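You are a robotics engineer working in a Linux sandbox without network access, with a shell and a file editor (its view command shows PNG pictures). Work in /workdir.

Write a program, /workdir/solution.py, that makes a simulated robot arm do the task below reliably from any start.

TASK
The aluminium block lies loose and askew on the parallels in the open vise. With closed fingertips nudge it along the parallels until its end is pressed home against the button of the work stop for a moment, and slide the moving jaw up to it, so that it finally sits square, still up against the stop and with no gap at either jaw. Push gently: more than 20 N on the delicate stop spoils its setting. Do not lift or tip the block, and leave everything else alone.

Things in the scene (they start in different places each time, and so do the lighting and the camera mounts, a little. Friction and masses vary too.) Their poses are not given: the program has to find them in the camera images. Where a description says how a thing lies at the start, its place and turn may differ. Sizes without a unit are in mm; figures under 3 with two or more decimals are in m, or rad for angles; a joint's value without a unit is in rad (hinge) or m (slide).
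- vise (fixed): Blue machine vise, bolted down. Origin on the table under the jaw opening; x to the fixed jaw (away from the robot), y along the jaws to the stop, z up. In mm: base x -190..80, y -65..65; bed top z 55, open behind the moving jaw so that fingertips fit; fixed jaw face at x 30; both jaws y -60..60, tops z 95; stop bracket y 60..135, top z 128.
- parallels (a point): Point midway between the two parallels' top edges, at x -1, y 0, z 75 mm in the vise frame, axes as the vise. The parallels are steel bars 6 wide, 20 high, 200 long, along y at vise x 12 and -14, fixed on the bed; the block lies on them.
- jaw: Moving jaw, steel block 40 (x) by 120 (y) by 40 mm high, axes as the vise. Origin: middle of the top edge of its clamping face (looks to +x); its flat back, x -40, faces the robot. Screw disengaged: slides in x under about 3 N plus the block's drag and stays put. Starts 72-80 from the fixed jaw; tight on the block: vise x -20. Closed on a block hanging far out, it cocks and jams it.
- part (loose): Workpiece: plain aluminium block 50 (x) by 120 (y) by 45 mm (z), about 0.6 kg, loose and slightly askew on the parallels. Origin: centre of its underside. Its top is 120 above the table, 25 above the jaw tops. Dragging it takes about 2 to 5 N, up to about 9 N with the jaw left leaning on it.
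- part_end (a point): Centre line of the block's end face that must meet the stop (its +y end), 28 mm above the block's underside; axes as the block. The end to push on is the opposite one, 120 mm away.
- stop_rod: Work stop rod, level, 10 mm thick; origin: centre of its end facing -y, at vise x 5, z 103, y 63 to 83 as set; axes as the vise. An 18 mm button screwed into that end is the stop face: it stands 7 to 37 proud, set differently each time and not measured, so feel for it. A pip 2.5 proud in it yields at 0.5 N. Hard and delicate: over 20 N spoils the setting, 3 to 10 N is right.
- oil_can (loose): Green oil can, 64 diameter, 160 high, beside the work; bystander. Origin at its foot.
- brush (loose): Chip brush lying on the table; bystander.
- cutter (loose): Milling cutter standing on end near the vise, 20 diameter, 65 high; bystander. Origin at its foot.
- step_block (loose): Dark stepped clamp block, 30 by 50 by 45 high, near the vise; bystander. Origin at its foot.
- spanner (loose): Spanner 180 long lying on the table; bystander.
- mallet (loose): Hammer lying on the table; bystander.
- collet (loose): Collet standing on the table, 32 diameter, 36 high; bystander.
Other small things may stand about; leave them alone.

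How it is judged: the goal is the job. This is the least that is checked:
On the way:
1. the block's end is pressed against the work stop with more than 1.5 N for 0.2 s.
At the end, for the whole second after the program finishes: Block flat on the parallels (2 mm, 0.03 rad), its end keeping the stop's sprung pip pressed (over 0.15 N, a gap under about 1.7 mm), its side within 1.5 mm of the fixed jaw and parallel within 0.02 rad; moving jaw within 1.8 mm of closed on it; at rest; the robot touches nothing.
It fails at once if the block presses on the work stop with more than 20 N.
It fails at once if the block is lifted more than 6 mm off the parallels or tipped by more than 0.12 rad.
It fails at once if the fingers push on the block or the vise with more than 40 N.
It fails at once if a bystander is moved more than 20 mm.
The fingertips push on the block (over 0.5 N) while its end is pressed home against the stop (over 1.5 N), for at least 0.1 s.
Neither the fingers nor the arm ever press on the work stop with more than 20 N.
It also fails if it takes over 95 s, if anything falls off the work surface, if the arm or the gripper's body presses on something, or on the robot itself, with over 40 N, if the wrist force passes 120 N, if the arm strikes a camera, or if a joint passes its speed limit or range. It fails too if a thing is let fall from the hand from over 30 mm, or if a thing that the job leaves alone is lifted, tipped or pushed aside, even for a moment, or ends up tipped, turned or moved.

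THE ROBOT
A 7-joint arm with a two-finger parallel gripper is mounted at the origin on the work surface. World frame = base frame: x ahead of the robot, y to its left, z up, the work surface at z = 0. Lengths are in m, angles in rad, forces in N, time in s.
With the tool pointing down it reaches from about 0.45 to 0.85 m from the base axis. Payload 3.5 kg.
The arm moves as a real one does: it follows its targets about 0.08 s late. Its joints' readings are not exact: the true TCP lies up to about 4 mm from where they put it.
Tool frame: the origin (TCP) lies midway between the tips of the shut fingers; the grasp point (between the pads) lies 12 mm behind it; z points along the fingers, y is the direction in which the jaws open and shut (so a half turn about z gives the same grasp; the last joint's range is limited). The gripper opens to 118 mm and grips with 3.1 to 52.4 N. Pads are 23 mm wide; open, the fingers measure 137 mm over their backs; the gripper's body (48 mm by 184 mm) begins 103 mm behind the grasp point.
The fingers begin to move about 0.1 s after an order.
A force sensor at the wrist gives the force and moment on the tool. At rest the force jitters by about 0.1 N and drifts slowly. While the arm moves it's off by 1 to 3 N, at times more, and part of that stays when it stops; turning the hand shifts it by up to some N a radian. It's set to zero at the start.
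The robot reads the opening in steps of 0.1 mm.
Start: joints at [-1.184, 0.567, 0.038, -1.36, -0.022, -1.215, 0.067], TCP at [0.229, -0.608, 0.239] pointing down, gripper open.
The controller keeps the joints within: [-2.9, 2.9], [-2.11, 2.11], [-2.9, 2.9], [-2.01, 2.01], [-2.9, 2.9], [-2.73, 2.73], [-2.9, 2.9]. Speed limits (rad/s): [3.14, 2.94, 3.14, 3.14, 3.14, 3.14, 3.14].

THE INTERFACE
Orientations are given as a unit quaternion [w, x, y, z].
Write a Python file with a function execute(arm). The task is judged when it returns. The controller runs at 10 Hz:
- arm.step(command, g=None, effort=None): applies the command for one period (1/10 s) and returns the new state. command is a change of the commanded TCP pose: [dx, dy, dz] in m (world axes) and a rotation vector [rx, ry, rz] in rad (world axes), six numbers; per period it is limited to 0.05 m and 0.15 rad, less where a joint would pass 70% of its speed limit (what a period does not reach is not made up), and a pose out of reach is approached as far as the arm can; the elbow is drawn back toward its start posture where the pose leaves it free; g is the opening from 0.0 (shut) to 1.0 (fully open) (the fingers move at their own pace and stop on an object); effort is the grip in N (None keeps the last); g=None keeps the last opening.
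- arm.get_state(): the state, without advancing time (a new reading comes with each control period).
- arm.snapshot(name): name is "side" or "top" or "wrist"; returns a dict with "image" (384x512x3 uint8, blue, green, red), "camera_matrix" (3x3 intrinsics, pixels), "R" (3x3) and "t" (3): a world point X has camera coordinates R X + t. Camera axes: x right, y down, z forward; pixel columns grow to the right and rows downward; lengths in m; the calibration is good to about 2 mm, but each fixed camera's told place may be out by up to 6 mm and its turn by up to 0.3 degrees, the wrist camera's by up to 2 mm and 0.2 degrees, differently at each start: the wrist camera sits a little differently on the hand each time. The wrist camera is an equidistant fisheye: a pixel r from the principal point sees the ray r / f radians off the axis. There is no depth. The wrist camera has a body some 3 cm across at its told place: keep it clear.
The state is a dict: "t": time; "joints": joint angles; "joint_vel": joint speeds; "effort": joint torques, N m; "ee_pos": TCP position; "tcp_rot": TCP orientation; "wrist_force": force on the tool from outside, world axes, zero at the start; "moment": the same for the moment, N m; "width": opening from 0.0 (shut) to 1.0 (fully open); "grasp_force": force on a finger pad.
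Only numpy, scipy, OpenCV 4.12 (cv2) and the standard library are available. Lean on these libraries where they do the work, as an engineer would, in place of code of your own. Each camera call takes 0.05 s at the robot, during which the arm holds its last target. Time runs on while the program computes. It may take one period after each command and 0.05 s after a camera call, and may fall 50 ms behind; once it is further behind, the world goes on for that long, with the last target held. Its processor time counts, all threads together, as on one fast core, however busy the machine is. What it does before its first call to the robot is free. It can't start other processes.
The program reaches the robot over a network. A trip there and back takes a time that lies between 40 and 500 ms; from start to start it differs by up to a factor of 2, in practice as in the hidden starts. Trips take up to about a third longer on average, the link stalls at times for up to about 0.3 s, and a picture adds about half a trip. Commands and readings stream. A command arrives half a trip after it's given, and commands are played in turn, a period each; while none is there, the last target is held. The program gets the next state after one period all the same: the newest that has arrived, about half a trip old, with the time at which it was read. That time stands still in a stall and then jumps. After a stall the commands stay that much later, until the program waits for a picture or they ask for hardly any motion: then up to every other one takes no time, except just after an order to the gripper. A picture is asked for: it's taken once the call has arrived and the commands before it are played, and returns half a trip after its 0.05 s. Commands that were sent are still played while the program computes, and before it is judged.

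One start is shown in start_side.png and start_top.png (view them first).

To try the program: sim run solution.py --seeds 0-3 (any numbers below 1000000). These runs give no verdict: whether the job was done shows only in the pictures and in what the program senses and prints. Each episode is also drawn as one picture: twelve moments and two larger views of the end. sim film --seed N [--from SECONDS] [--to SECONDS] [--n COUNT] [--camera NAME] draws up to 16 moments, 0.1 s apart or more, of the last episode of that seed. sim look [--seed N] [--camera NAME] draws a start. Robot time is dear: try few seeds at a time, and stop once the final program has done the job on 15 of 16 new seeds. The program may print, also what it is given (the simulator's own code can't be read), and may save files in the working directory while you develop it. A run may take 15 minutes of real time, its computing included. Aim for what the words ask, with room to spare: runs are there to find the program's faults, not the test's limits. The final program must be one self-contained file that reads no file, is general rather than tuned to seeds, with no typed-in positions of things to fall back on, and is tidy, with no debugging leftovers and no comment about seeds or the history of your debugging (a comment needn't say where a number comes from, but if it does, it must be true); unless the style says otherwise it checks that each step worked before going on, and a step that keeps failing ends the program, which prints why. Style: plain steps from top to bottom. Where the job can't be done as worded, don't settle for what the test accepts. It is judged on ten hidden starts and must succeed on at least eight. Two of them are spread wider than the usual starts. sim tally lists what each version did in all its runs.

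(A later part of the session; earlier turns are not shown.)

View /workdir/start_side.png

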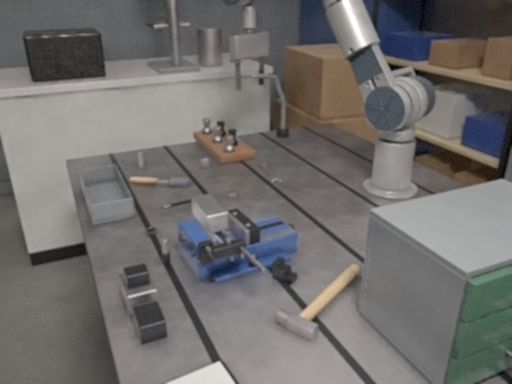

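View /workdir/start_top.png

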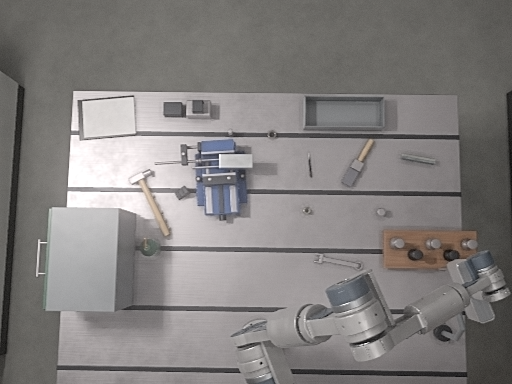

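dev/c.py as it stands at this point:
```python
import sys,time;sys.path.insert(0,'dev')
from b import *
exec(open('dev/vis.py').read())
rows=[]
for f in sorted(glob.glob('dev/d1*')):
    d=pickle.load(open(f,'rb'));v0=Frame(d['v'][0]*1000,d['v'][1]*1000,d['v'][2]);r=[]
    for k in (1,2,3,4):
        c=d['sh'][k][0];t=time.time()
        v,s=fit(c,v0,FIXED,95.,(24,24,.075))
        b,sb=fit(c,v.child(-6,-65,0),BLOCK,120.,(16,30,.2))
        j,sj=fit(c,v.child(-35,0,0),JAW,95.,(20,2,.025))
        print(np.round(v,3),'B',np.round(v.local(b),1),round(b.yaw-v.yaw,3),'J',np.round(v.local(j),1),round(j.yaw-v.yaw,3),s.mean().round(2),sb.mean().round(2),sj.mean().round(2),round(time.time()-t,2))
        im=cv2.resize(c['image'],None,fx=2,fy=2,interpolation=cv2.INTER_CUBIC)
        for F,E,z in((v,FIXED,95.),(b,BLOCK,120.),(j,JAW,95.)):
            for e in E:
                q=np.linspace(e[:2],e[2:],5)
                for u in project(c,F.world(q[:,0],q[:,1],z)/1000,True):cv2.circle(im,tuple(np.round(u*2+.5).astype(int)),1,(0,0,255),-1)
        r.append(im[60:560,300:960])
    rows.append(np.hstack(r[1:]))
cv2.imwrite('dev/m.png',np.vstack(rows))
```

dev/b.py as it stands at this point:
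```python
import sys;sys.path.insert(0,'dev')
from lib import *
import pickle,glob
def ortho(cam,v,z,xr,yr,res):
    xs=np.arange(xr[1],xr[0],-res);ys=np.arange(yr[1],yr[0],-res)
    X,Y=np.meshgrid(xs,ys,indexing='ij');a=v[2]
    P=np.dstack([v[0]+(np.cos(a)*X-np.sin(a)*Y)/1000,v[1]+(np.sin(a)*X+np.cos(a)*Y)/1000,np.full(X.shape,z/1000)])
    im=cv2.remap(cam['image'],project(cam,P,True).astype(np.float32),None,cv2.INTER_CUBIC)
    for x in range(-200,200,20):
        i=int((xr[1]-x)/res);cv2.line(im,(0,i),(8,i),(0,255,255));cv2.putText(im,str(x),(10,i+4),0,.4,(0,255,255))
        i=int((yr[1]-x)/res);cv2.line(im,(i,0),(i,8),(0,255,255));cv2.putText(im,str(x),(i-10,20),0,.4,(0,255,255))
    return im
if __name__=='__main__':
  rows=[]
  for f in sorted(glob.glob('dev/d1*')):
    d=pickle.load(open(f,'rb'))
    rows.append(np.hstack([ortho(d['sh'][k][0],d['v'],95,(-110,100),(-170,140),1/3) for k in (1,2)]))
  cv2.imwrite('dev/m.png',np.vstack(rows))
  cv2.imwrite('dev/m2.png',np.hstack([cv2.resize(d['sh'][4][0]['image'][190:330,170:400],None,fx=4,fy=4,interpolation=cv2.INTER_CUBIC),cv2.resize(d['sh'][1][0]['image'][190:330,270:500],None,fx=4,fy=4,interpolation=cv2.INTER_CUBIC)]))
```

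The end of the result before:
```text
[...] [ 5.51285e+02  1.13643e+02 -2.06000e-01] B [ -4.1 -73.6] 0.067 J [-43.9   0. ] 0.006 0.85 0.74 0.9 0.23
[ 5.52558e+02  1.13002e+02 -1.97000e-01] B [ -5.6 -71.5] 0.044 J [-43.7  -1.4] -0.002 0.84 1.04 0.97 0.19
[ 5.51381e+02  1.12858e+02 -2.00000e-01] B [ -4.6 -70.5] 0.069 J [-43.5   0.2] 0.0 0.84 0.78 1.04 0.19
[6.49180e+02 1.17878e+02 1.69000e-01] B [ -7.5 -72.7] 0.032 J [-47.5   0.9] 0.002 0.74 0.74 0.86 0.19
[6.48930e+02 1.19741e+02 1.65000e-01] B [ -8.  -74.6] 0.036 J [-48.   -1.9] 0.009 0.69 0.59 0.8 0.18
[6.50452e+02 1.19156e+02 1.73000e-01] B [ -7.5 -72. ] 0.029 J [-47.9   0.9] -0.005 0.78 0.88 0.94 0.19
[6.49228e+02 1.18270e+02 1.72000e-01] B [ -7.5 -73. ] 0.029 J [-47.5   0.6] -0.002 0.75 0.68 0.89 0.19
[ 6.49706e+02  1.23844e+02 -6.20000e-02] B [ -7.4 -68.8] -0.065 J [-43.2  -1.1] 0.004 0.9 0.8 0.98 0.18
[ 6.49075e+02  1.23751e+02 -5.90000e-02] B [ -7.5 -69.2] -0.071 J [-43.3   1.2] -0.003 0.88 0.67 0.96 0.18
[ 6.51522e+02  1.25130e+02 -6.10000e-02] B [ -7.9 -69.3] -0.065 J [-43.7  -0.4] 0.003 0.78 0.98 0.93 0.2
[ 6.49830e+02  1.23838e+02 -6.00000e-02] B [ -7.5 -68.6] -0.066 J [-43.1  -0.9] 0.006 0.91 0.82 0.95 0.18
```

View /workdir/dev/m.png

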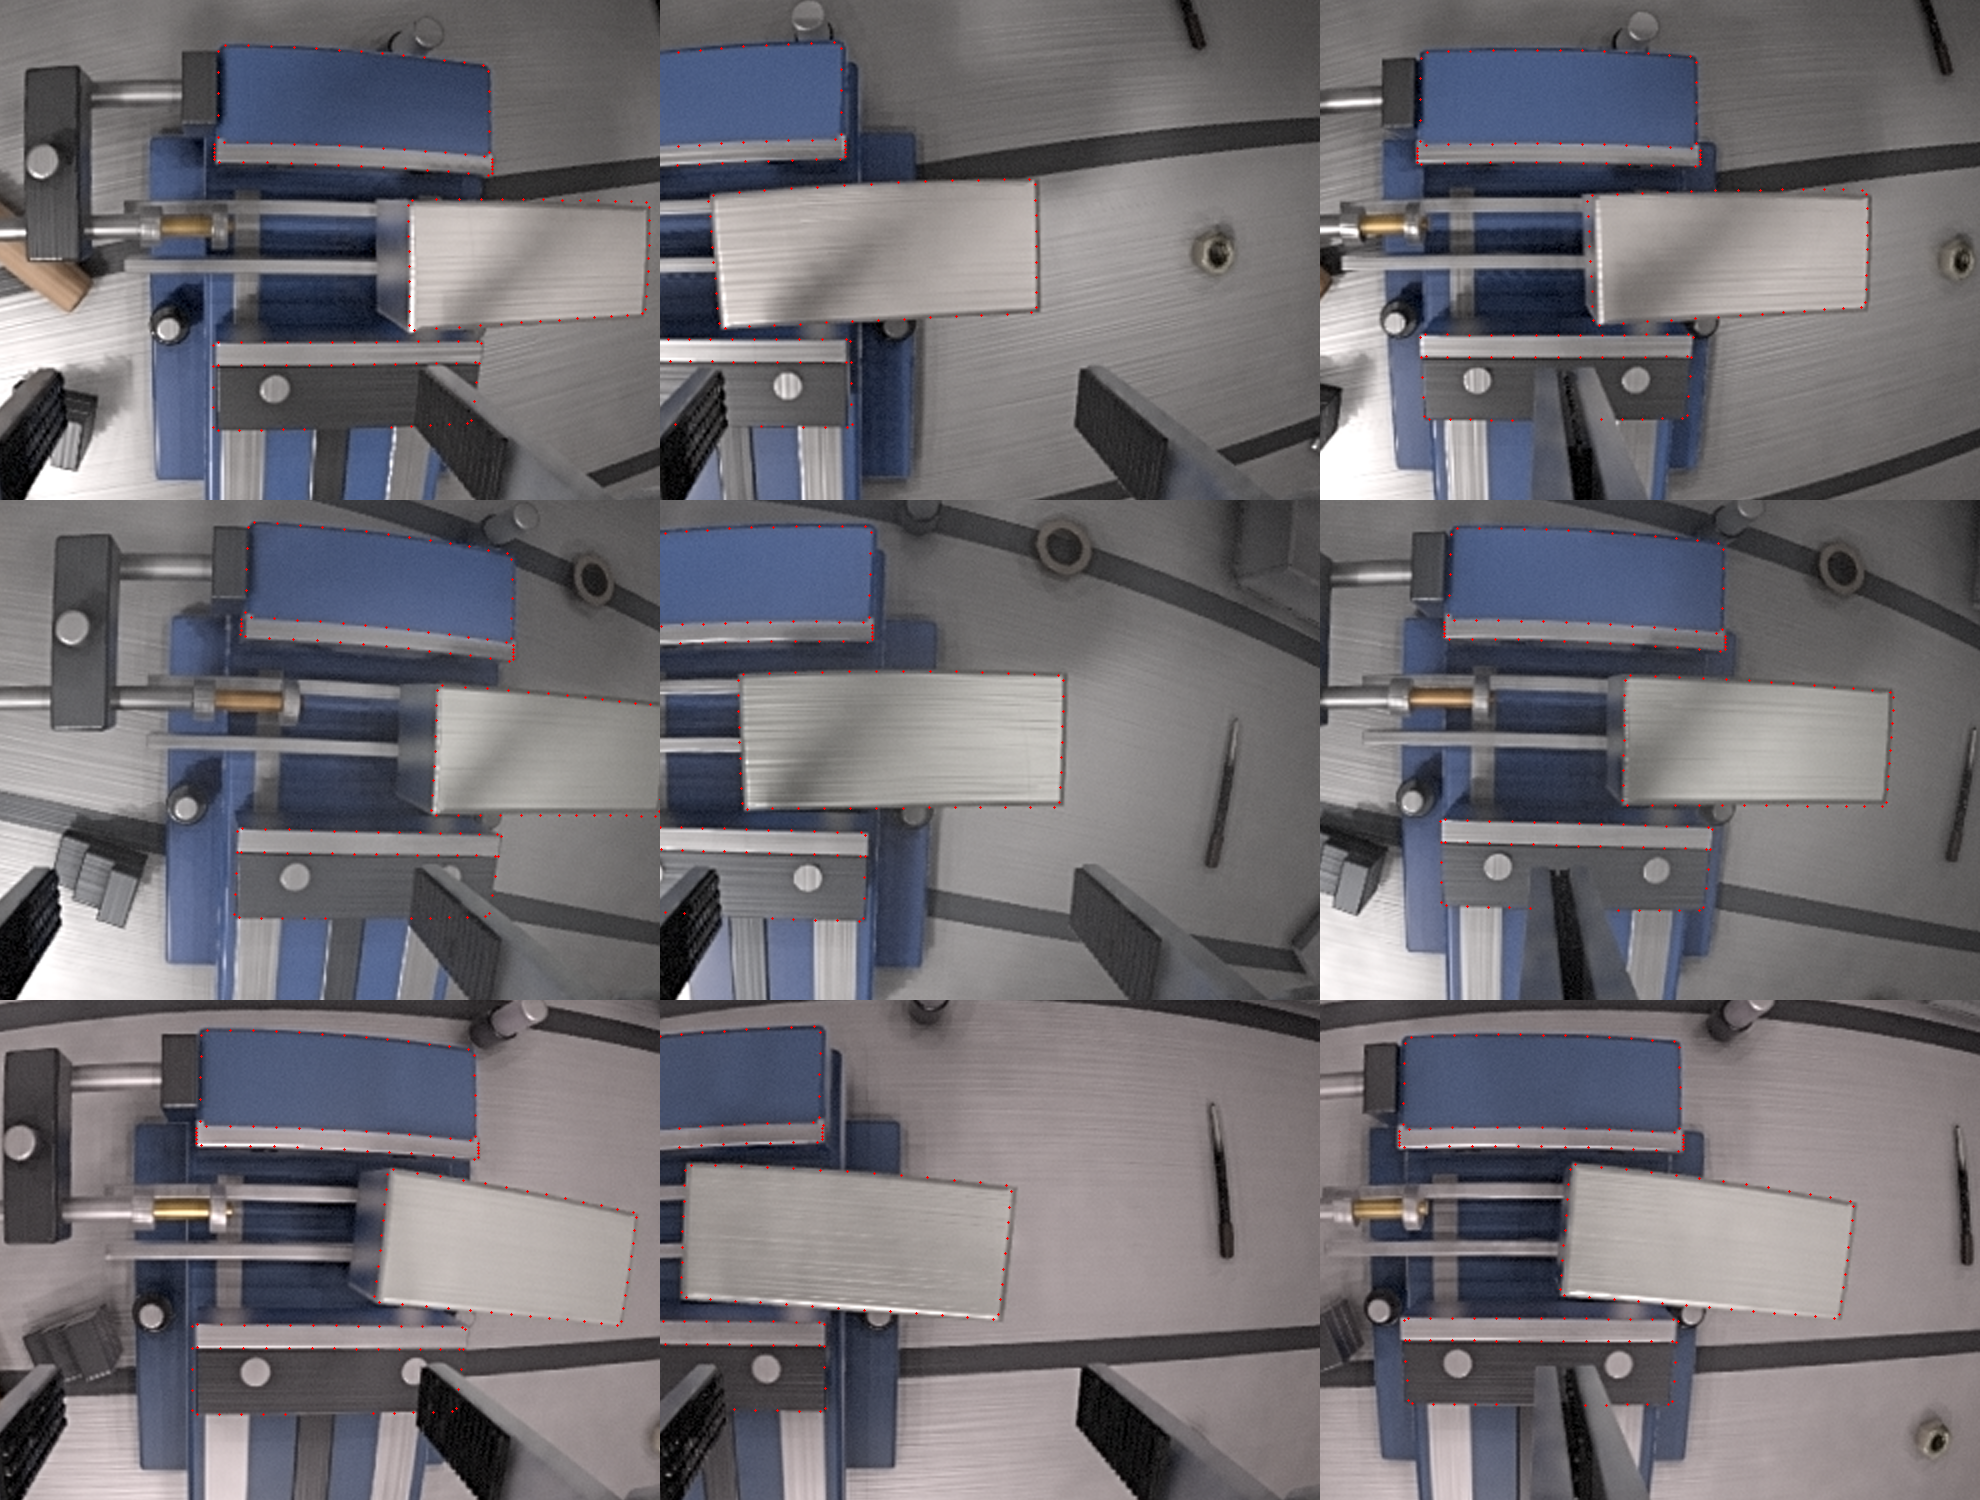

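```bash
cd /workdir; sed -i 's/^BLOCK=.*/BLOCK=pieces(24.4,-57,24.4,57,3)+pieces(-24.4,-57,-24.4,57,3)+pieces(-22,59.4,22,59.4,2)+pieces(-22,-59.4,22,-59.4,2)/' dev/vis.py; python3 dev/c.py
cat dev/lib.py dev/vis.py > dev/p2.py; cat >> dev/p2.py <<'E'
import pickle,time
def execute(arm):
    m=M(arm);top=arm.snapshot('top');s,x,y,a=coarse(top);v=Frame(x*1000,y*1000,a)
    W=lambda *p:v.world(*map(float,p))/1000
    m.move(m.p+[0,0,.08],g=1,v=.4)
    m.move(W(-70,-65,300),down(a),g=0,v=.4)
    m.move(W(-70,-65,150));m.wait(3);c=arm.snapshot('wrist');sh=[c]
    v,s=fit(c,v,FIXED,95.,(24,24,.075));b,sb=fit(c,v.child(-6,-65,0),BLOCK,120.,(16,30,.2));j,_=fit(c,v.child(-35,0,0),JAW,95.,(20,2,.025))
    bx,by=v.local(b);jx,_=v.local(j);print(bx,by,b.yaw-v.yaw,jx)
    ex=W(1000,0,0)-W(0,0,0);ey=W(0,1000,0)-W(0,0,0)
    m.move(W(bx,by-85,150),down(v.yaw));m.move(W(bx,by-85,104),v=.1);m.wait(5)
    marks=[len(m.log)]
    def creep(e,dist,speed,lim,base):
        for i in range(int(dist/speed*10)):
            s=m.step(e*speed/1e4)
            if -s['wrist_force']@e-base>lim:break
        marks.append(len(m.log))
    F=lambda e:np.mean([-s['wrist_force']@e for p,s in m.log[-5:]])
    creep(ey,(57-8-130)-(by-85),10,12,F(ey))
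    creep(ey,2,1,12,F(ey))
    creep(ey,16,1,4,F(ey));m.wait(15)
    m.move(m.p-ey*.008,v=.02);m.wait(5);m.move(m.p+[0,0,.045]);m.move(W(-70,30,150));m.wait(3);sh.append(arm.snapshot('wrist'))
    m.move(W(jx-65,0,150));m.move(W(jx-65,0,80),v=.1);m.wait(5);marks.append(len(m.log))
    f=F(ex)
    creep(ex,(-20-52-6)-(jx-65),8,14,f);creep(ex,14,1.5,14,f);m.wait(10)
    m.move(m.p-ex*.008,v=.02);m.wait(5);m.move(m.p+[0,0,.07]);m.move(W(-70,30,150));m.wait(3);sh.append(arm.snapshot('wrist'))
    pickle.dump(dict(sh=sh,v=tuple(v),log=m.log,marks=marks),open(f'/workdir/dev/d2.pkl','wb'))
E
sim run dev/p2.py --seeds 0
cat > dev/plot.py <<'E'
import numpy as np,cv2
def plot(series,w=1800,h=300):
    out=[]
    for name,curves in series:
        im=np.full((h,w,3),255,np.uint8)
        X=np.concatenate([c[0] for c in curves]);Y=np.concatenate([c[1] for c in curves])
        x0,x1,y0,y1=X.min(),X.max(),Y.min(),Y.max()+1e-6
        fx=lambda x:(50+(x-x0)/(x1-x0)*(w-60));fy=lambda y:(h-20-(y-y0)/(y1-y0)*(h-40))
        def ticks(a,b,n):
            s=min([k*10.**e for e in range(-3,4) for k in(1,2,5) if k*10.**e>(b-a)/n]);return np.arange(np.ceil(a/s)*s,b,s)
        for x in ticks(x0,x1,40):cv2.line(im,(int(fx(x)),0),(int(fx(x)),h),(225,)*3);cv2.putText(im,f'{x:g}',(int(fx(x)),h-4),0,.4,(0,0,0))
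        for y in ticks(y0,y1,12):cv2.line(im,(0,int(fy(y))),(w,int(fy(y))),(225,)*3);cv2.putText(im,f'{y:.3g}',(0,int(fy(y))),0,.4,(0,0,0))
        for (x,y),col in zip(curves,[(0,0,220),(0,150,0),(220,0,0),(0,0,0),(200,0,200)]):cv2.polylines(im,[np.c_[fx(x),fy(y)].astype(np.int32)],False,col,1,cv2.LINE_AA)
        cv2.putText(im,name,(60,14),0,.5,(0,0,0));out.append(im)
    return np.vstack(out)
E
cat > dev/d.py <<'E'
import sys;sys.path.insert(0,'dev')
from plot import *;import pickle
from scipy.spatial.transform import Rotation as Ro
d=pickle.load(open('dev/d2.pkl','rb'));v=d['v'];R=Ro.from_euler('z',-v[2]);L=d['log'][d['marks'][0]-8:]
t=np.array([s['t'] for p,s in L]);C=R.apply(np.array([p for p,s in L])*1000-[v[0],v[1],0]);P=R.apply(np.array([s['ee_pos'] for p,s in L])*1000-[v[0],v[1],0]);F=-R.apply([s['wrist_force'] for p,s in L]);Mo=-R.apply([s['moment'] for p,s in L])
cv2.imwrite('dev/m.png',plot([('F',[(t,F[:,i]) for i in range(3)]),('M',[(t,Mo[:,i]) for i in range(3)]),('P',[(t,P[:,i]) for i in range(3)]),('C-P',[(t,np.clip(C-P,-5,5)[:,i]) for i in range(3)])]))
k=d['marks'][3]-d['marks'][0]+8
for i in range(k-25,k+25):print(round(t[i],2),C[i].round(2),P[i].round(2),F[i].round(2))
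k=d['marks'][6]-d['marks'][0]+8
for i in range(k-20,k+14):print(round(t[i],2),C[i].round(2),P[i].round(2),F[i].round(2))
cv2.imwrite('dev/m2.png',np.hstack([cv2.resize(c['image'][30:280,100:420],None,fx=2,fy=2,interpolation=cv2.INTER_CUBIC) for c in d['sh']]))
E
python3 dev/d.py
```

View /workdir/dev/m.png

View /workdir/dev/m2.png

```text
[ 5.51749e+02  1.12784e+02 -2.04000e-01] B [ -4.6 -71.9] 0.061 J [-44.1  -0.2] 0.005 0.84 0.87 1.01 0.29
[ 5.51285e+02  1.13643e+02 -2.06000e-01] B [ -4.2 -72.7] 0.057 J [-43.9   0. ] 0.006 0.85 0.81 0.9 0.22
[ 5.52558e+02  1.13002e+02 -1.97000e-01] B [ -5.  -71.7] 0.053 J [-43.7  -1.4] -0.002 0.84 1.06 0.97 0.2
[ 5.51381e+02  1.12858e+02 -2.00000e-01] B [ -4.4 -71.8] 0.055 J [-43.5   0.2] 0.0 0.84 0.85 1.04 0.19
[6.49180e+02 1.17878e+02 1.69000e-01] B [ -7.6 -71.6] 0.04 J [-47.5   0.9] 0.002 0.74 0.8 0.86 0.18
[6.48930e+02 1.19741e+02 1.65000e-01] B [ -8.  -73.5] 0.044 J [-48.   -1.9] 0.009 0.69 0.68 0.8 0.18
[6.50452e+02 1.19156e+02 1.73000e-01] B [ -7.7 -72.2] 0.032 J [-47.9   0.9] -0.005 0.78 0.94 0.94 0.17
[6.49228e+02 1.18270e+02 1.72000e-01] B [ -7.7 -71.8] 0.033 J [-47.5   0.6] -0.002 0.75 0.76 0.89 0.17
[ 6.49706e+02  1.23844e+02 -6.20000e-02] B [ -8.4 -68.8] -0.069 J [-43.2  -1.1] 0.004 0.9 0.84 0.98 0.18
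[ 6.49075e+02  1.23751e+02 -5.90000e-02] B [ -8.5 -69.1] -0.071 J [-43.3   1.2] -0.003 0.88 0.72 0.96 0.17
[ 6.51522e+02  1.25130e+02 -6.10000e-02] B [ -8.9 -69.5] -0.065 J [-43.7  -0.4] 0.003 0.78 0.87 0.93 0.19
[ 6.49830e+02  1.23838e+02 -6.00000e-02] B [ -8.5 -68.6] -0.069 J [-43.1  -0.9] 0.006 0.91 0.86 0.95 0.18
seed 0: ran (49.07 s, 0.35 s of it while the program computed)
  peaks (forces smoothed over 0.04 s; joint_speed as a share of its limit): {'wrist_N': 20.97, 'joint_speed': 0.2}
  printed:
    -4.375000000000055 -72.25000000000003 0.06149999999999989 -43.87500000000007
seed 0 drawn, picture: /workdir/pics/film_5_0.png
1 run
22.61 [ -4.37 -74.05 104.  ] [ -4.26 -74.64 104.76] [ 1.56  1.88 -1.34]
22.71 [ -4.37 -73.95 104.  ] [ -4.23 -74.55 104.74] [ 1.13  1.83 -1.19]
22.8 [ -4.37 -73.85 104.  ] [ -4.21 -74.47 104.77] [ 1.27  1.76 -1.15]
22.9 [ -4.37 -73.75 104.  ] [ -4.2  -74.35 104.77] [ 1.31  1.79 -1.27]
23.01 [ -4.37 -73.65 104.  ] [ -4.2  -74.26 104.75] [ 1.44  1.91 -1.42]
23.1 [ -4.37 -73.55 104.  ] [ -4.18 -74.14 104.77] [ 1.34  2.05 -1.37]
23.2 [ -4.37 -73.45 104.  ] [ -4.17 -74.05 104.77] [ 1.54  2.09 -1.31]
23.31 [ -4.37 -73.35 104.  ] [ -4.15 -73.93 104.76] [ 1.47  1.97 -1.27]
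23.39 [ -4.37 -73.25 104.  ] [ -4.28 -73.84 104.75] [ 1.05  1.62 -0.5 ]
23.5 [ -4.37 -73.15 104.  ] [ -4.33 -73.78 104.78] [ 1.1   1.93 -1.09]
23.59 [ -4.37 -73.05 104.  ] [ -4.35 -73.75 104.76] [ 0.98  2.16 -1.24]
23.69 [ -4.37 -72.95 104.  ] [ -4.37 -73.65 104.77] [ 1.5   2.48 -1.32]
23.81 [ -4.37 -72.85 104.  ] [ -4.35 -73.52 104.77] [ 1.41  2.34 -1.32]
23.9 [ -4.37 -72.75 104.  ] [ -4.34 -73.46 104.77] [ 1.38  2.3  -1.25]
24.0 [ -4.37 -72.65 104.  ] [ -4.35 -73.35 104.75] [ 1.57  2.47 -1.13]
24.06 [ -4.37 -72.55 104.  ] [ -4.32 -73.31 104.77] [ 1.4   2.43 -0.94]
24.06 [ -4.37 -72.45 104.  ] [ -4.32 -73.31 104.77] [ 1.4   2.43 -0.94]
24.31 [ -4.37 -72.35 104.  ] [ -4.28 -73.08 104.76] [ 1.25  2.55 -1.12]
24.39 [ -4.37 -72.25 104.  ] [ -4.29 -73.06 104.76] [ 1.23  2.47 -1.17]
24.51 [ -4.37 -72.15 104.  ] [ -4.28 -73.07 104.77] [ 1.32  2.62 -1.29]
24.6 [ -4.37 -72.05 104.  ] [ -4.3  -73.06 104.76] [ 1.33  2.38 -1.26]
24.7 [ -4.37 -71.95 104.  ] [ -4.37 -72.83 104.76] [ 1.28  3.12 -1.15]
24.8 [ -4.37 -71.85 104.  ] [ -4.37 -72.78 104.78] [ 1.03  4.58 -1.42]
24.9 [ -4.37 -71.75 104.  ] [ -4.41 -72.76 104.76] [ 0.97  5.35 -1.44]
25.01 [ -4.37 -71.65 104.  ] [ -4.4  -72.76 104.78] [ 1.07  6.15 -1.55]
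25.1 [ -4.37 -71.65 104.  ] [ -4.4  -72.73 104.79] [ 0.99  6.7  -1.49]
25.21 [ -4.37 -71.65 104.  ] [ -4.44 -72.75 104.78] [ 0.92  6.88 -1.61]
25.3 [ -4.37 -71.65 104.  ] [ -4.45 -72.72 104.75] [ 0.85  6.98 -1.47]
25.4 [ -4.37 -71.65 104.  ] [ -4.42 -72.75 104.78] [ 0.87  7.07 -1.44]
25.5 [ -4.37 -71.65 104.  ] [ -4.43 -72.73 104.77] [ 0.98  6.85 -1.42]
25.61 [ -4.37 -71.65 104.  ] [ -4.41 -72.72 104.79] [ 0.84  6.95 -1.48]
25.69 [ -4.37 -71.65 104.  ] [ -4.43 -72.74 104.76] [ 0.92  6.93 -1.57]
25.81 [ -4.37 -71.65 104.  ] [ -4.42 -72.74 104.77] [ 0.89  6.95 -1.51]
25.9 [ -4.37 -71.65 104.  ] [ -4.41 -72.74 104.78] [ 0.96  6.88 -1.55]
26.01 [ -4.37 -71.65 104.  ] [ -4.43 -72.73 104.78] [ 0.88  7.05 -1.45]
26.1 [ -4.37 -71.65 104.  ] [ -4.43 -72.73 104.78] [ 0.95  7.03 -1.62]
26.21 [ -4.37 -71.65 104.  ] [ -4.42 -72.74 104.77] [ 0.9   7.02 -1.51]
26.3 [ -4.37 -71.65 104.  ] [ -4.42 -72.75 104.78] [ 0.88  6.95 -1.37]
26.41 [ -4.37 -71.65 104.  ] [ -4.42 -72.73 104.76] [ 0.93  7.   -1.43]
26.51 [ -4.37 -71.65 104.  ] [ -4.42 -72.73 104.78] [ 0.89  7.02 -1.5 ]
26.6 [ -4.37 -71.89 104.  ] [ -4.41 -72.75 104.78] [ 0.97  7.1  -1.45]
26.71 [ -4.37 -72.59 104.  ] [ -4.43 -72.73 104.77] [ 0.84  7.03 -1.37]
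26.8 [ -4.37 -73.65 104.  ] [ -4.45 -72.75 104.76] [ 0.92  7.14 -1.41]
26.9 [ -4.37 -74.96 104.  ] [ -4.43 -72.74 104.79] [ 0.97  7.19 -1.52]
26.92 [ -4.37 -76.34 104.  ] [ -4.42 -72.74 104.77] [ 0.91  7.05 -1.47]
26.92 [ -4.37 -77.65 104.  ] [ -4.42 -72.74 104.77] [ 0.91  7.05 -1.47]
27.21 [ -4.37 -78.71 104.  ] [ -4.44 -72.74 104.77] [ 0.68  7.02 -1.26]
27.31 [ -4.37 -79.41 104.  ] [ -4.43 -72.76 104.76] [ 0.57  6.05 -0.99]
27.4 [ -4.37 -79.65 104.  ] [ -4.24 -73.15 104.75] [1.12 0.26 0.09]
27.5 [ -4.37 -79.65 104.  ] [ -3.77 -74.75 104.74] [ 1.36  0.02 -0.25]
41.91 [-69.78  -0.    80.  ] [-70.32  -0.26  80.74] [ 6.88 -0.73 -4.76]
42.0 [-69.63  -0.    80.  ] [-70.33  -0.28  80.73] [ 7.24 -0.77 -5.37]
42.1 [-69.48  -0.    80.  ] [-70.33  -0.28  80.74] [ 7.68 -0.74 -5.58]
42.21 [-69.33  -0.    80.  ] [-70.32  -0.3   80.74] [ 8.05 -1.06 -6.08]
42.3 [-69.18  -0.    80.  ] [-70.33  -0.31  80.75] [ 8.55 -0.74 -6.53]
42.4 [-69.03  -0.    80.  ] [-70.32  -0.28  80.76] [ 9.08 -0.89 -7.23]
42.51 [-68.88  -0.    80.  ] [-70.35  -0.28  80.74] [ 9.42 -0.81 -7.73]
42.61 [-68.73  -0.    80.  ] [-70.32  -0.29  80.74] [ 9.99 -0.88 -8.26]
42.7 [-68.58  -0.    80.  ] [-70.33  -0.29  80.75] [10.18 -0.98 -8.7 ]
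42.8 [-68.43  -0.    80.  ] [-70.34  -0.28  80.76] [10.66 -1.07 -9.24]
42.9 [-68.28  -0.    80.  ] [-70.32  -0.28  80.74] [11.15 -1.24 -9.72]
43.0 [-68.13  -0.    80.  ] [-70.34  -0.28  80.76] [ 11.59  -1.1  -10.36]
43.1 [-67.98  -0.    80.  ] [-70.32  -0.28  80.74] [ 11.93  -1.05 -10.83]
43.21 [-67.83  -0.    80.  ] [-70.32  -0.3   80.75] [ 12.46  -1.2  -11.15]
43.3 [-67.68  -0.    80.  ] [-70.35  -0.3   80.75] [ 12.8   -1.23 -11.79]
43.4 [-67.53  -0.    80.  ] [-70.33  -0.29  80.74] [ 13.17  -1.32 -12.18]
43.51 [-67.38  -0.    80.  ] [-70.33  -0.28  80.75] [ 13.9   -1.52 -12.61]
43.61 [-67.23  -0.    80.  ] [-70.37  -0.3   80.74] [ 14.37  -1.39 -13.25]
43.71 [-67.08  -0.    80.  ] [-70.34  -0.3   80.75] [ 14.7   -1.59 -13.62]
43.81 [-66.93  -0.    80.  ] [-70.33  -0.32  80.75] [ 15.26  -1.5  -14.27]
43.88 [-66.93  -0.    80.  ] [-70.34  -0.29  80.75] [ 15.43  -1.58 -14.38]
44.01 [-66.93  -0.    80.  ] [-70.37  -0.29  80.73] [ 15.82  -1.57 -15.01]
44.11 [-66.93  -0.    80.  ] [-70.33  -0.33  80.74] [ 15.83  -1.5  -14.9 ]
44.21 [-66.93  -0.    80.  ] [-70.34  -0.29  80.74] [ 15.99  -1.56 -14.87]
44.3 [-66.93  -0.    80.  ] [-70.35  -0.31  80.72] [ 15.9   -1.49 -14.92]
44.41 [-66.93  -0.    80.  ] [-70.35  -0.32  80.74] [ 15.89  -1.46 -14.9 ]
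44.51 [-66.93  -0.    80.  ] [-70.35  -0.3   80.74] [ 15.83  -1.56 -14.82]
44.61 [-66.93  -0.    80.  ] [-70.35  -0.32  80.73] [ 15.87  -1.55 -15.  ]
44.7 [-66.93  -0.    80.  ] [-70.36  -0.29  80.73] [ 15.99  -1.59 -14.87]
44.81 [-66.93  -0.    80.  ] [-70.33  -0.31  80.73] [ 15.91  -1.54 -14.98]
44.91 [-67.23  -0.    80.  ] [-70.34  -0.3   80.74] [ 15.81  -1.56 -14.97]
44.99 [-68.1  -0.   80. ] [-70.33  -0.27  80.75] [ 15.91  -1.53 -14.89]
45.11 [-69.39  -0.    80.  ] [-70.33  -0.33  80.73] [ 15.91  -1.61 -14.92]
45.2 [-70.93  -0.    80.  ] [-70.34  -0.31  80.75] [ 15.79  -1.45 -14.88]
```

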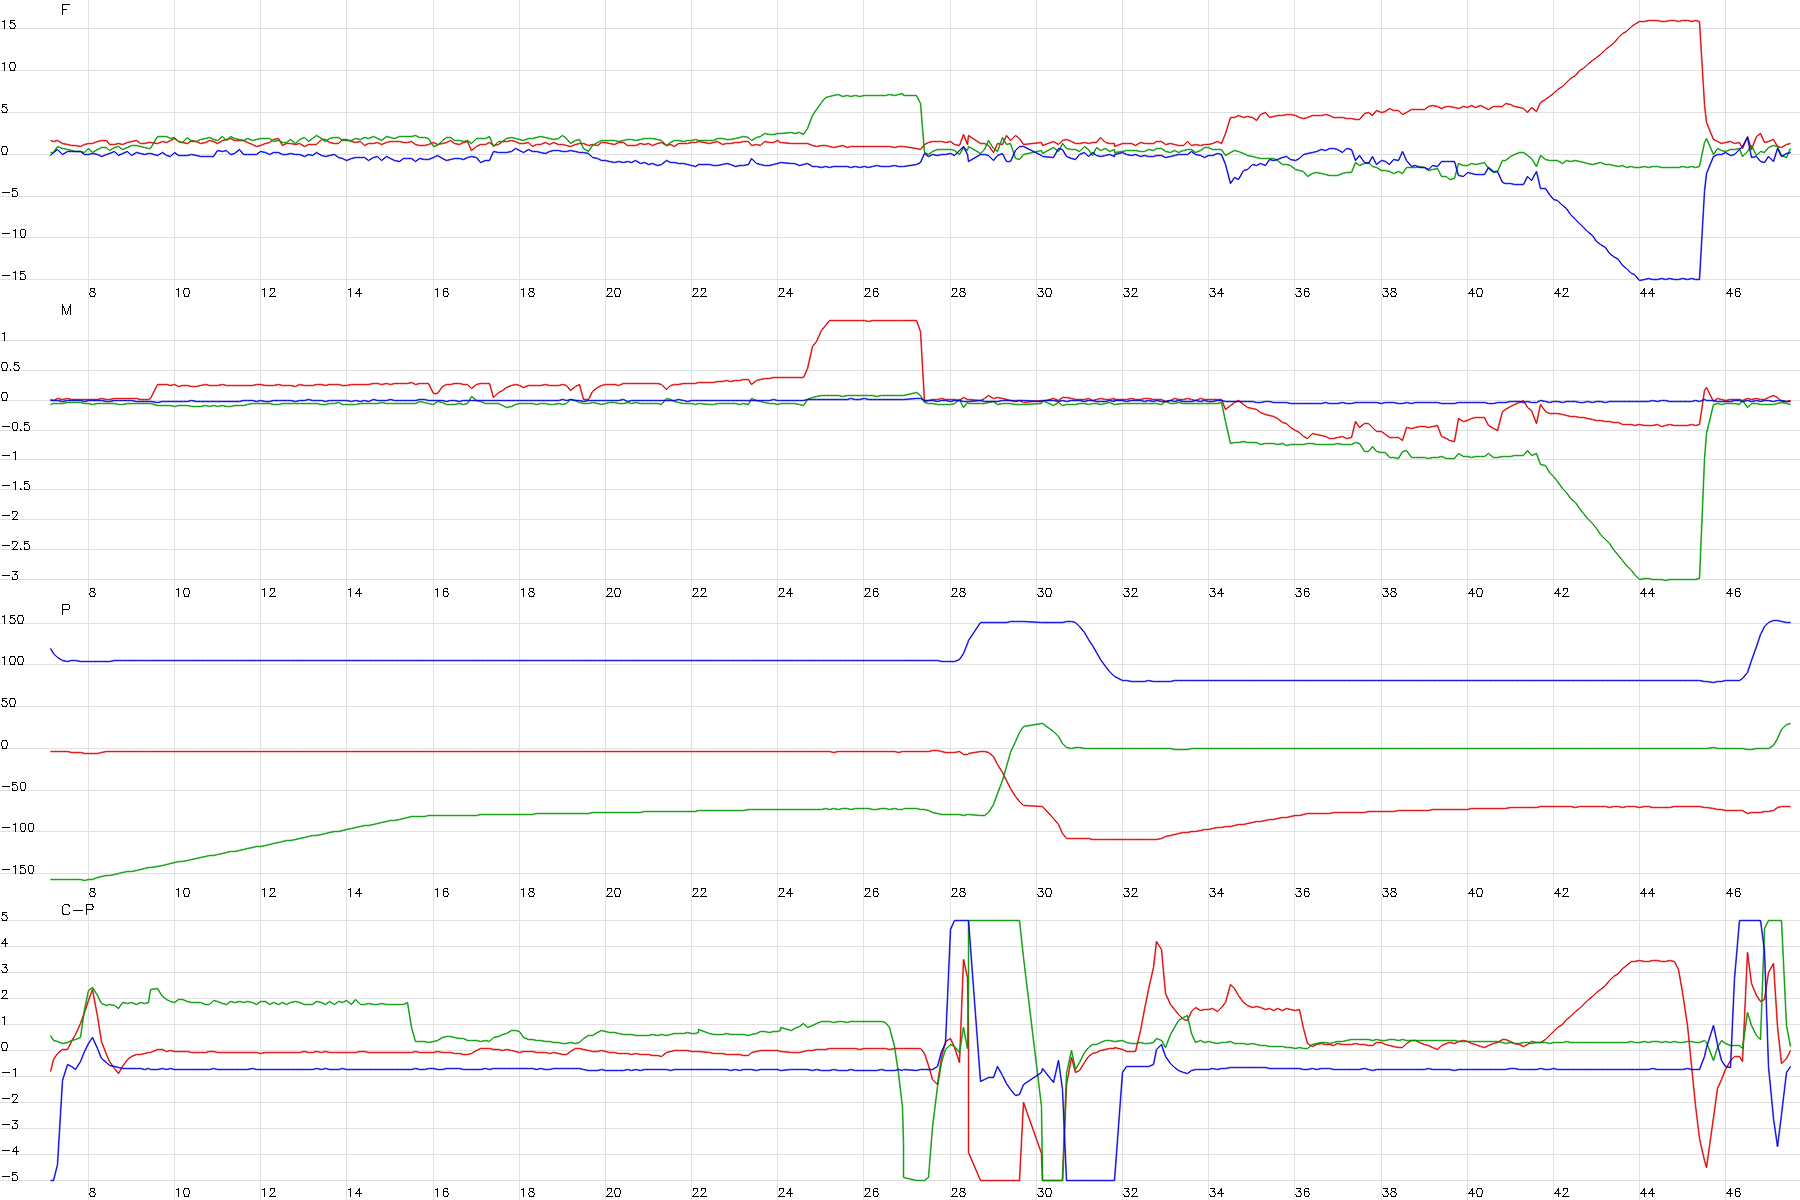

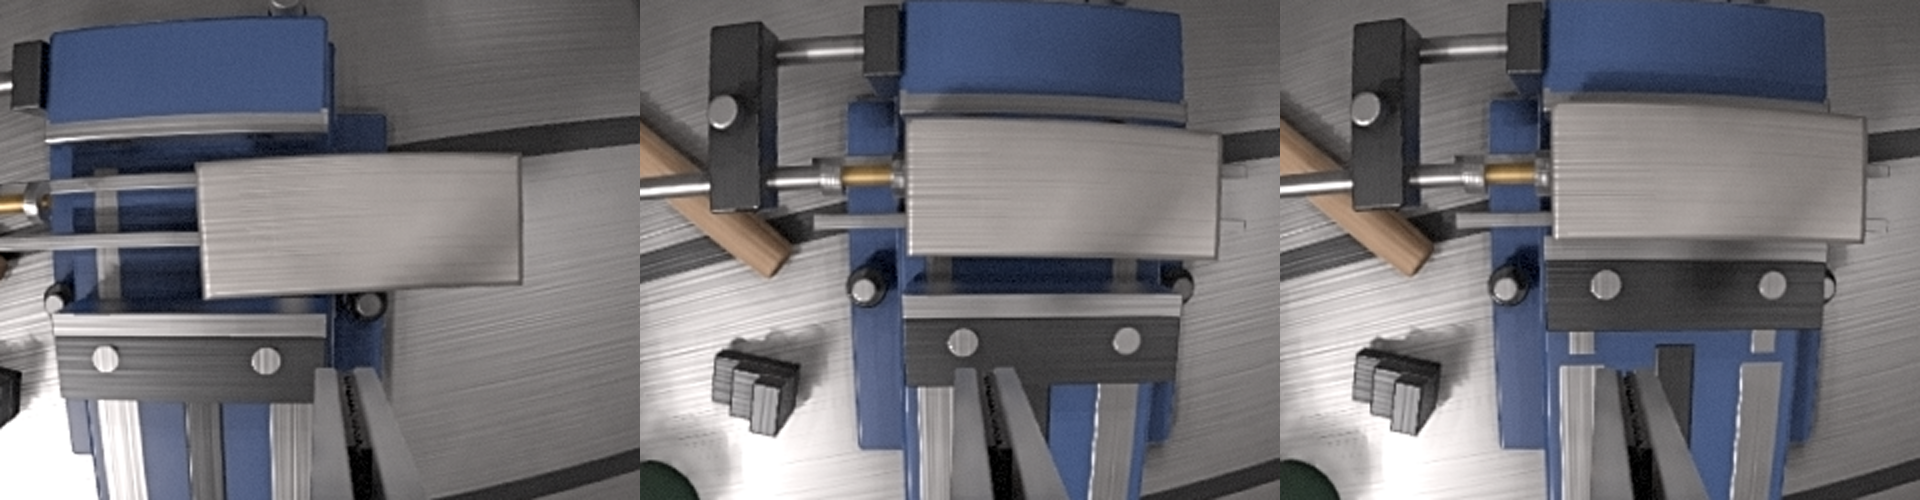

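```bash
cd /workdir; cat > dev/e.py <<'E'
import sys,time;sys.path.insert(0,'dev')
from b import *
exec(open('dev/vis.py').read())
from scipy.optimize import least_squares
S=[s for f in glob.glob('dev/d1*')+['dev/d2.pkl'] for p,s in pickle.load(open(f,'rb'))['log']]
Q=np.array([s['joints'] for s in S]);P=np.array([s['ee_pos'] for s in S])
def fk(q,a):
    R=Rotation.identity(len(q));p=np.zeros((len(q),3))
    for i,(ax,sg) in enumerate(zip('zyzyzyz',(1,1,1,-1,1,-1,1))):
        p=p+R.apply({1:[0,0,a[0]],3:[a[4],0,a[1]],5:[a[5],0,a[2]]}.get(i,[0,0,0]));R=R*Rotation.from_euler(ax,sg*q[:,i])
    return p+R.apply([0,0,a[3]])
r=least_squares(lambda a:(fk(Q,a)-P).ravel(),[.3,.4,.4,.3,0,0]);a=r.x;print(a,np.abs(r.fun).max(),Q.min(0),Q.max(0))
D=np.sqrt(a[1]**2+a[2]**2+2*a[1]*a[2]*np.cos(2.0))
for z in (.08,.104,.15,.2,.25,.3):print(z,np.sqrt(D**2-(z+a[3]-a[0])**2))
rows=[]
for f in sorted(glob.glob('dev/d1*')):
    d=pickle.load(open(f,'rb'));v0=Frame(d['v'][0]*1000,d['v'][1]*1000,d['v'][2])
    for c,s in d['sh']:
        Rt=Rotation.from_quat(s['tcp_rot'],scalar_first=True).as_matrix();print((Rt.T@(-c['R'].T@c['t']-s['ee_pos'])*1000).round(1),(s['moment']/.2).round(2),s['wrist_force'].round(2))
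    c=d['sh'][2][0];v,_=fit(c,v0,FIXED,95.,(24,24,.075))
    X,Y=np.meshgrid(np.arange(25,-15,-.125),np.arange(100,20,-.125),indexing='ij')
    im=sample(c,c['image'],v,X,Y,103.);y=np.clip(-blueness(im)*255,0,255).astype(np.uint8)
    for k in range(0,640,80):cv2.putText(im,f'|{100-k//8}',(k-2,14),0,.5,(0,255,255))
    rows.append(np.hstack([im,cv2.cvtColor(y,8)]));print((-blueness(im))[144:176,::8].mean(0).round(1))
cv2.imwrite('dev/m.png',np.vstack(rows))
E
python3 dev/e.py
```

View /workdir/dev/m.png

```text
[3.22986322 0.47813128 0.40526521 3.22455567 0.0173536  0.01990258] 0.050391831708097815 [-1.19595047  0.07790724 -0.21349888 -1.99562804 -0.11010366 -1.44216883
 -0.06164008] [ 0.51712549  0.58738399  0.34889138 -1.18619949  0.16304452 -0.64069112
  0.60884055]
0.08 0.4753913428857885
0.104 0.47099436453914395
0.15 0.4589553205814079
0.2 0.4400803808114454
0.25 0.4143687932992913
0.3 0.38043692268952406
[  65.3   -9.6 -184. ] [-0.05  0.31  0.06] [-1.48 -0.25 -0.29]
[  65.5   -9.9 -184.4] [-0.07  0.26  0.07] [-1.41 -0.26 -0.12]
[  65.4   -9.6 -184.4] [-0.03  0.26  0.04] [-1.25 -0.13  0.11]
[  65.5   -9.5 -183.8] [-0.02  0.28  0.06] [-1.33 -0.28 -0.02]
[  65.3   -9.8 -183.9] [-0.03  0.32  0.05] [-1.49 -0.22 -0.02]
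[ 0.   0.   0.   0.   0.   0.   0.   0.   0.   0.   0.   0.   0.   0.
  0.   0.   0.   0.   0.1  0.2  0.4  0.4  0.5  0.5  0.5  0.5  0.5  0.5
  0.5  0.5  0.5  0.5  0.5  0.5  0.5  0.5  0.5  0.5  0.4  0.2  0.1  0.1
  0.   0.   0.1  0.1  0.2  0.2  0.1  0.   0.   0.   0.   0.   0.   0.
 -0.  -0.1 -0.2 -0.4 -0.4 -0.5 -0.5 -0.5 -0.5 -0.5 -0.5 -0.5 -0.5 -0.5
 -0.5 -0.5 -0.5 -0.5 -0.5 -0.5 -0.5 -0.5 -0.5 -0.5]
[  65.3   -9.7 -184.1] [0.02 0.06 0.05] [ 0.49  1.04 -0.07]
[  65.6   -9.8 -184.3] [0.04 0.03 0.1 ] [ 0.33  1.42 -0.07]
[  65.3   -9.5 -184. ] [-0.01  0.06  0.1 ] [0.29 1.4  0.02]
[  65.2   -9.1 -184.4] [0.07 0.01 0.1 ] [ 0.5   1.17 -0.07]
[  65.4   -9.8 -183.9] [0.06 0.02 0.14] [0.72 1.55 0.13]
[ 0.   0.   0.   0.   0.   0.   0.   0.   0.   0.   0.   0.   0.   0.
  0.   0.   0.   0.   0.   0.   0.   0.   0.   0.   0.   0.   0.   0.
  0.   0.1  0.1  0.3  0.4  0.4  0.5  0.5  0.5  0.5  0.5  0.5  0.5  0.5
  0.5  0.5  0.5  0.5  0.5  0.5  0.5  0.5  0.5  0.5  0.5  0.5  0.4  0.4
  0.3  0.2  0.1  0.   0.   0.   0.   0.  -0.  -0.1 -0.2 -0.3 -0.3 -0.3
 -0.3 -0.3 -0.3 -0.3 -0.3 -0.3 -0.3 -0.3 -0.3 -0.3]
[  65.4   -9.6 -184. ] [-0.17  0.25 -0.17] [-1.25 -0.57  0.17]
[  65.5   -9.8 -183.8] [-0.05  0.24 -0.16] [-1.07 -0.25  0.37]
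[  65.3   -9.5 -183.8] [-0.07  0.28 -0.16] [-1.17  0.05  0.28]
[  65.5   -8.9 -183.8] [-0.02  0.2  -0.09] [-0.91 -0.36  0.17]
[  65.3   -9.8 -184. ] [-0.03  0.17 -0.14] [-1.07 -0.23  0.08]
[ 0.1  0.1  0.1  0.1  0.1  0.1  0.1  0.1  0.1  0.1  0.1  0.1  0.1  0.1
  0.1  0.1  0.1  0.1  0.1  0.1  0.1  0.1  0.1  0.2  0.3  0.4  0.5  0.5
  0.5  0.5  0.5  0.5  0.5  0.5  0.5  0.5  0.5  0.5  0.5  0.5  0.5  0.6
  0.6  0.5  0.5  0.4  0.2  0.1  0.1  0.1  0.1  0.1  0.2  0.3  0.3  0.2
  0.1  0.  -0.  -0.2 -0.3 -0.3 -0.3 -0.3 -0.3 -0.3 -0.3 -0.3 -0.3 -0.3
 -0.3 -0.3 -0.3 -0.3 -0.3 -0.3 -0.3 -0.3 -0.3 -0.3]
```

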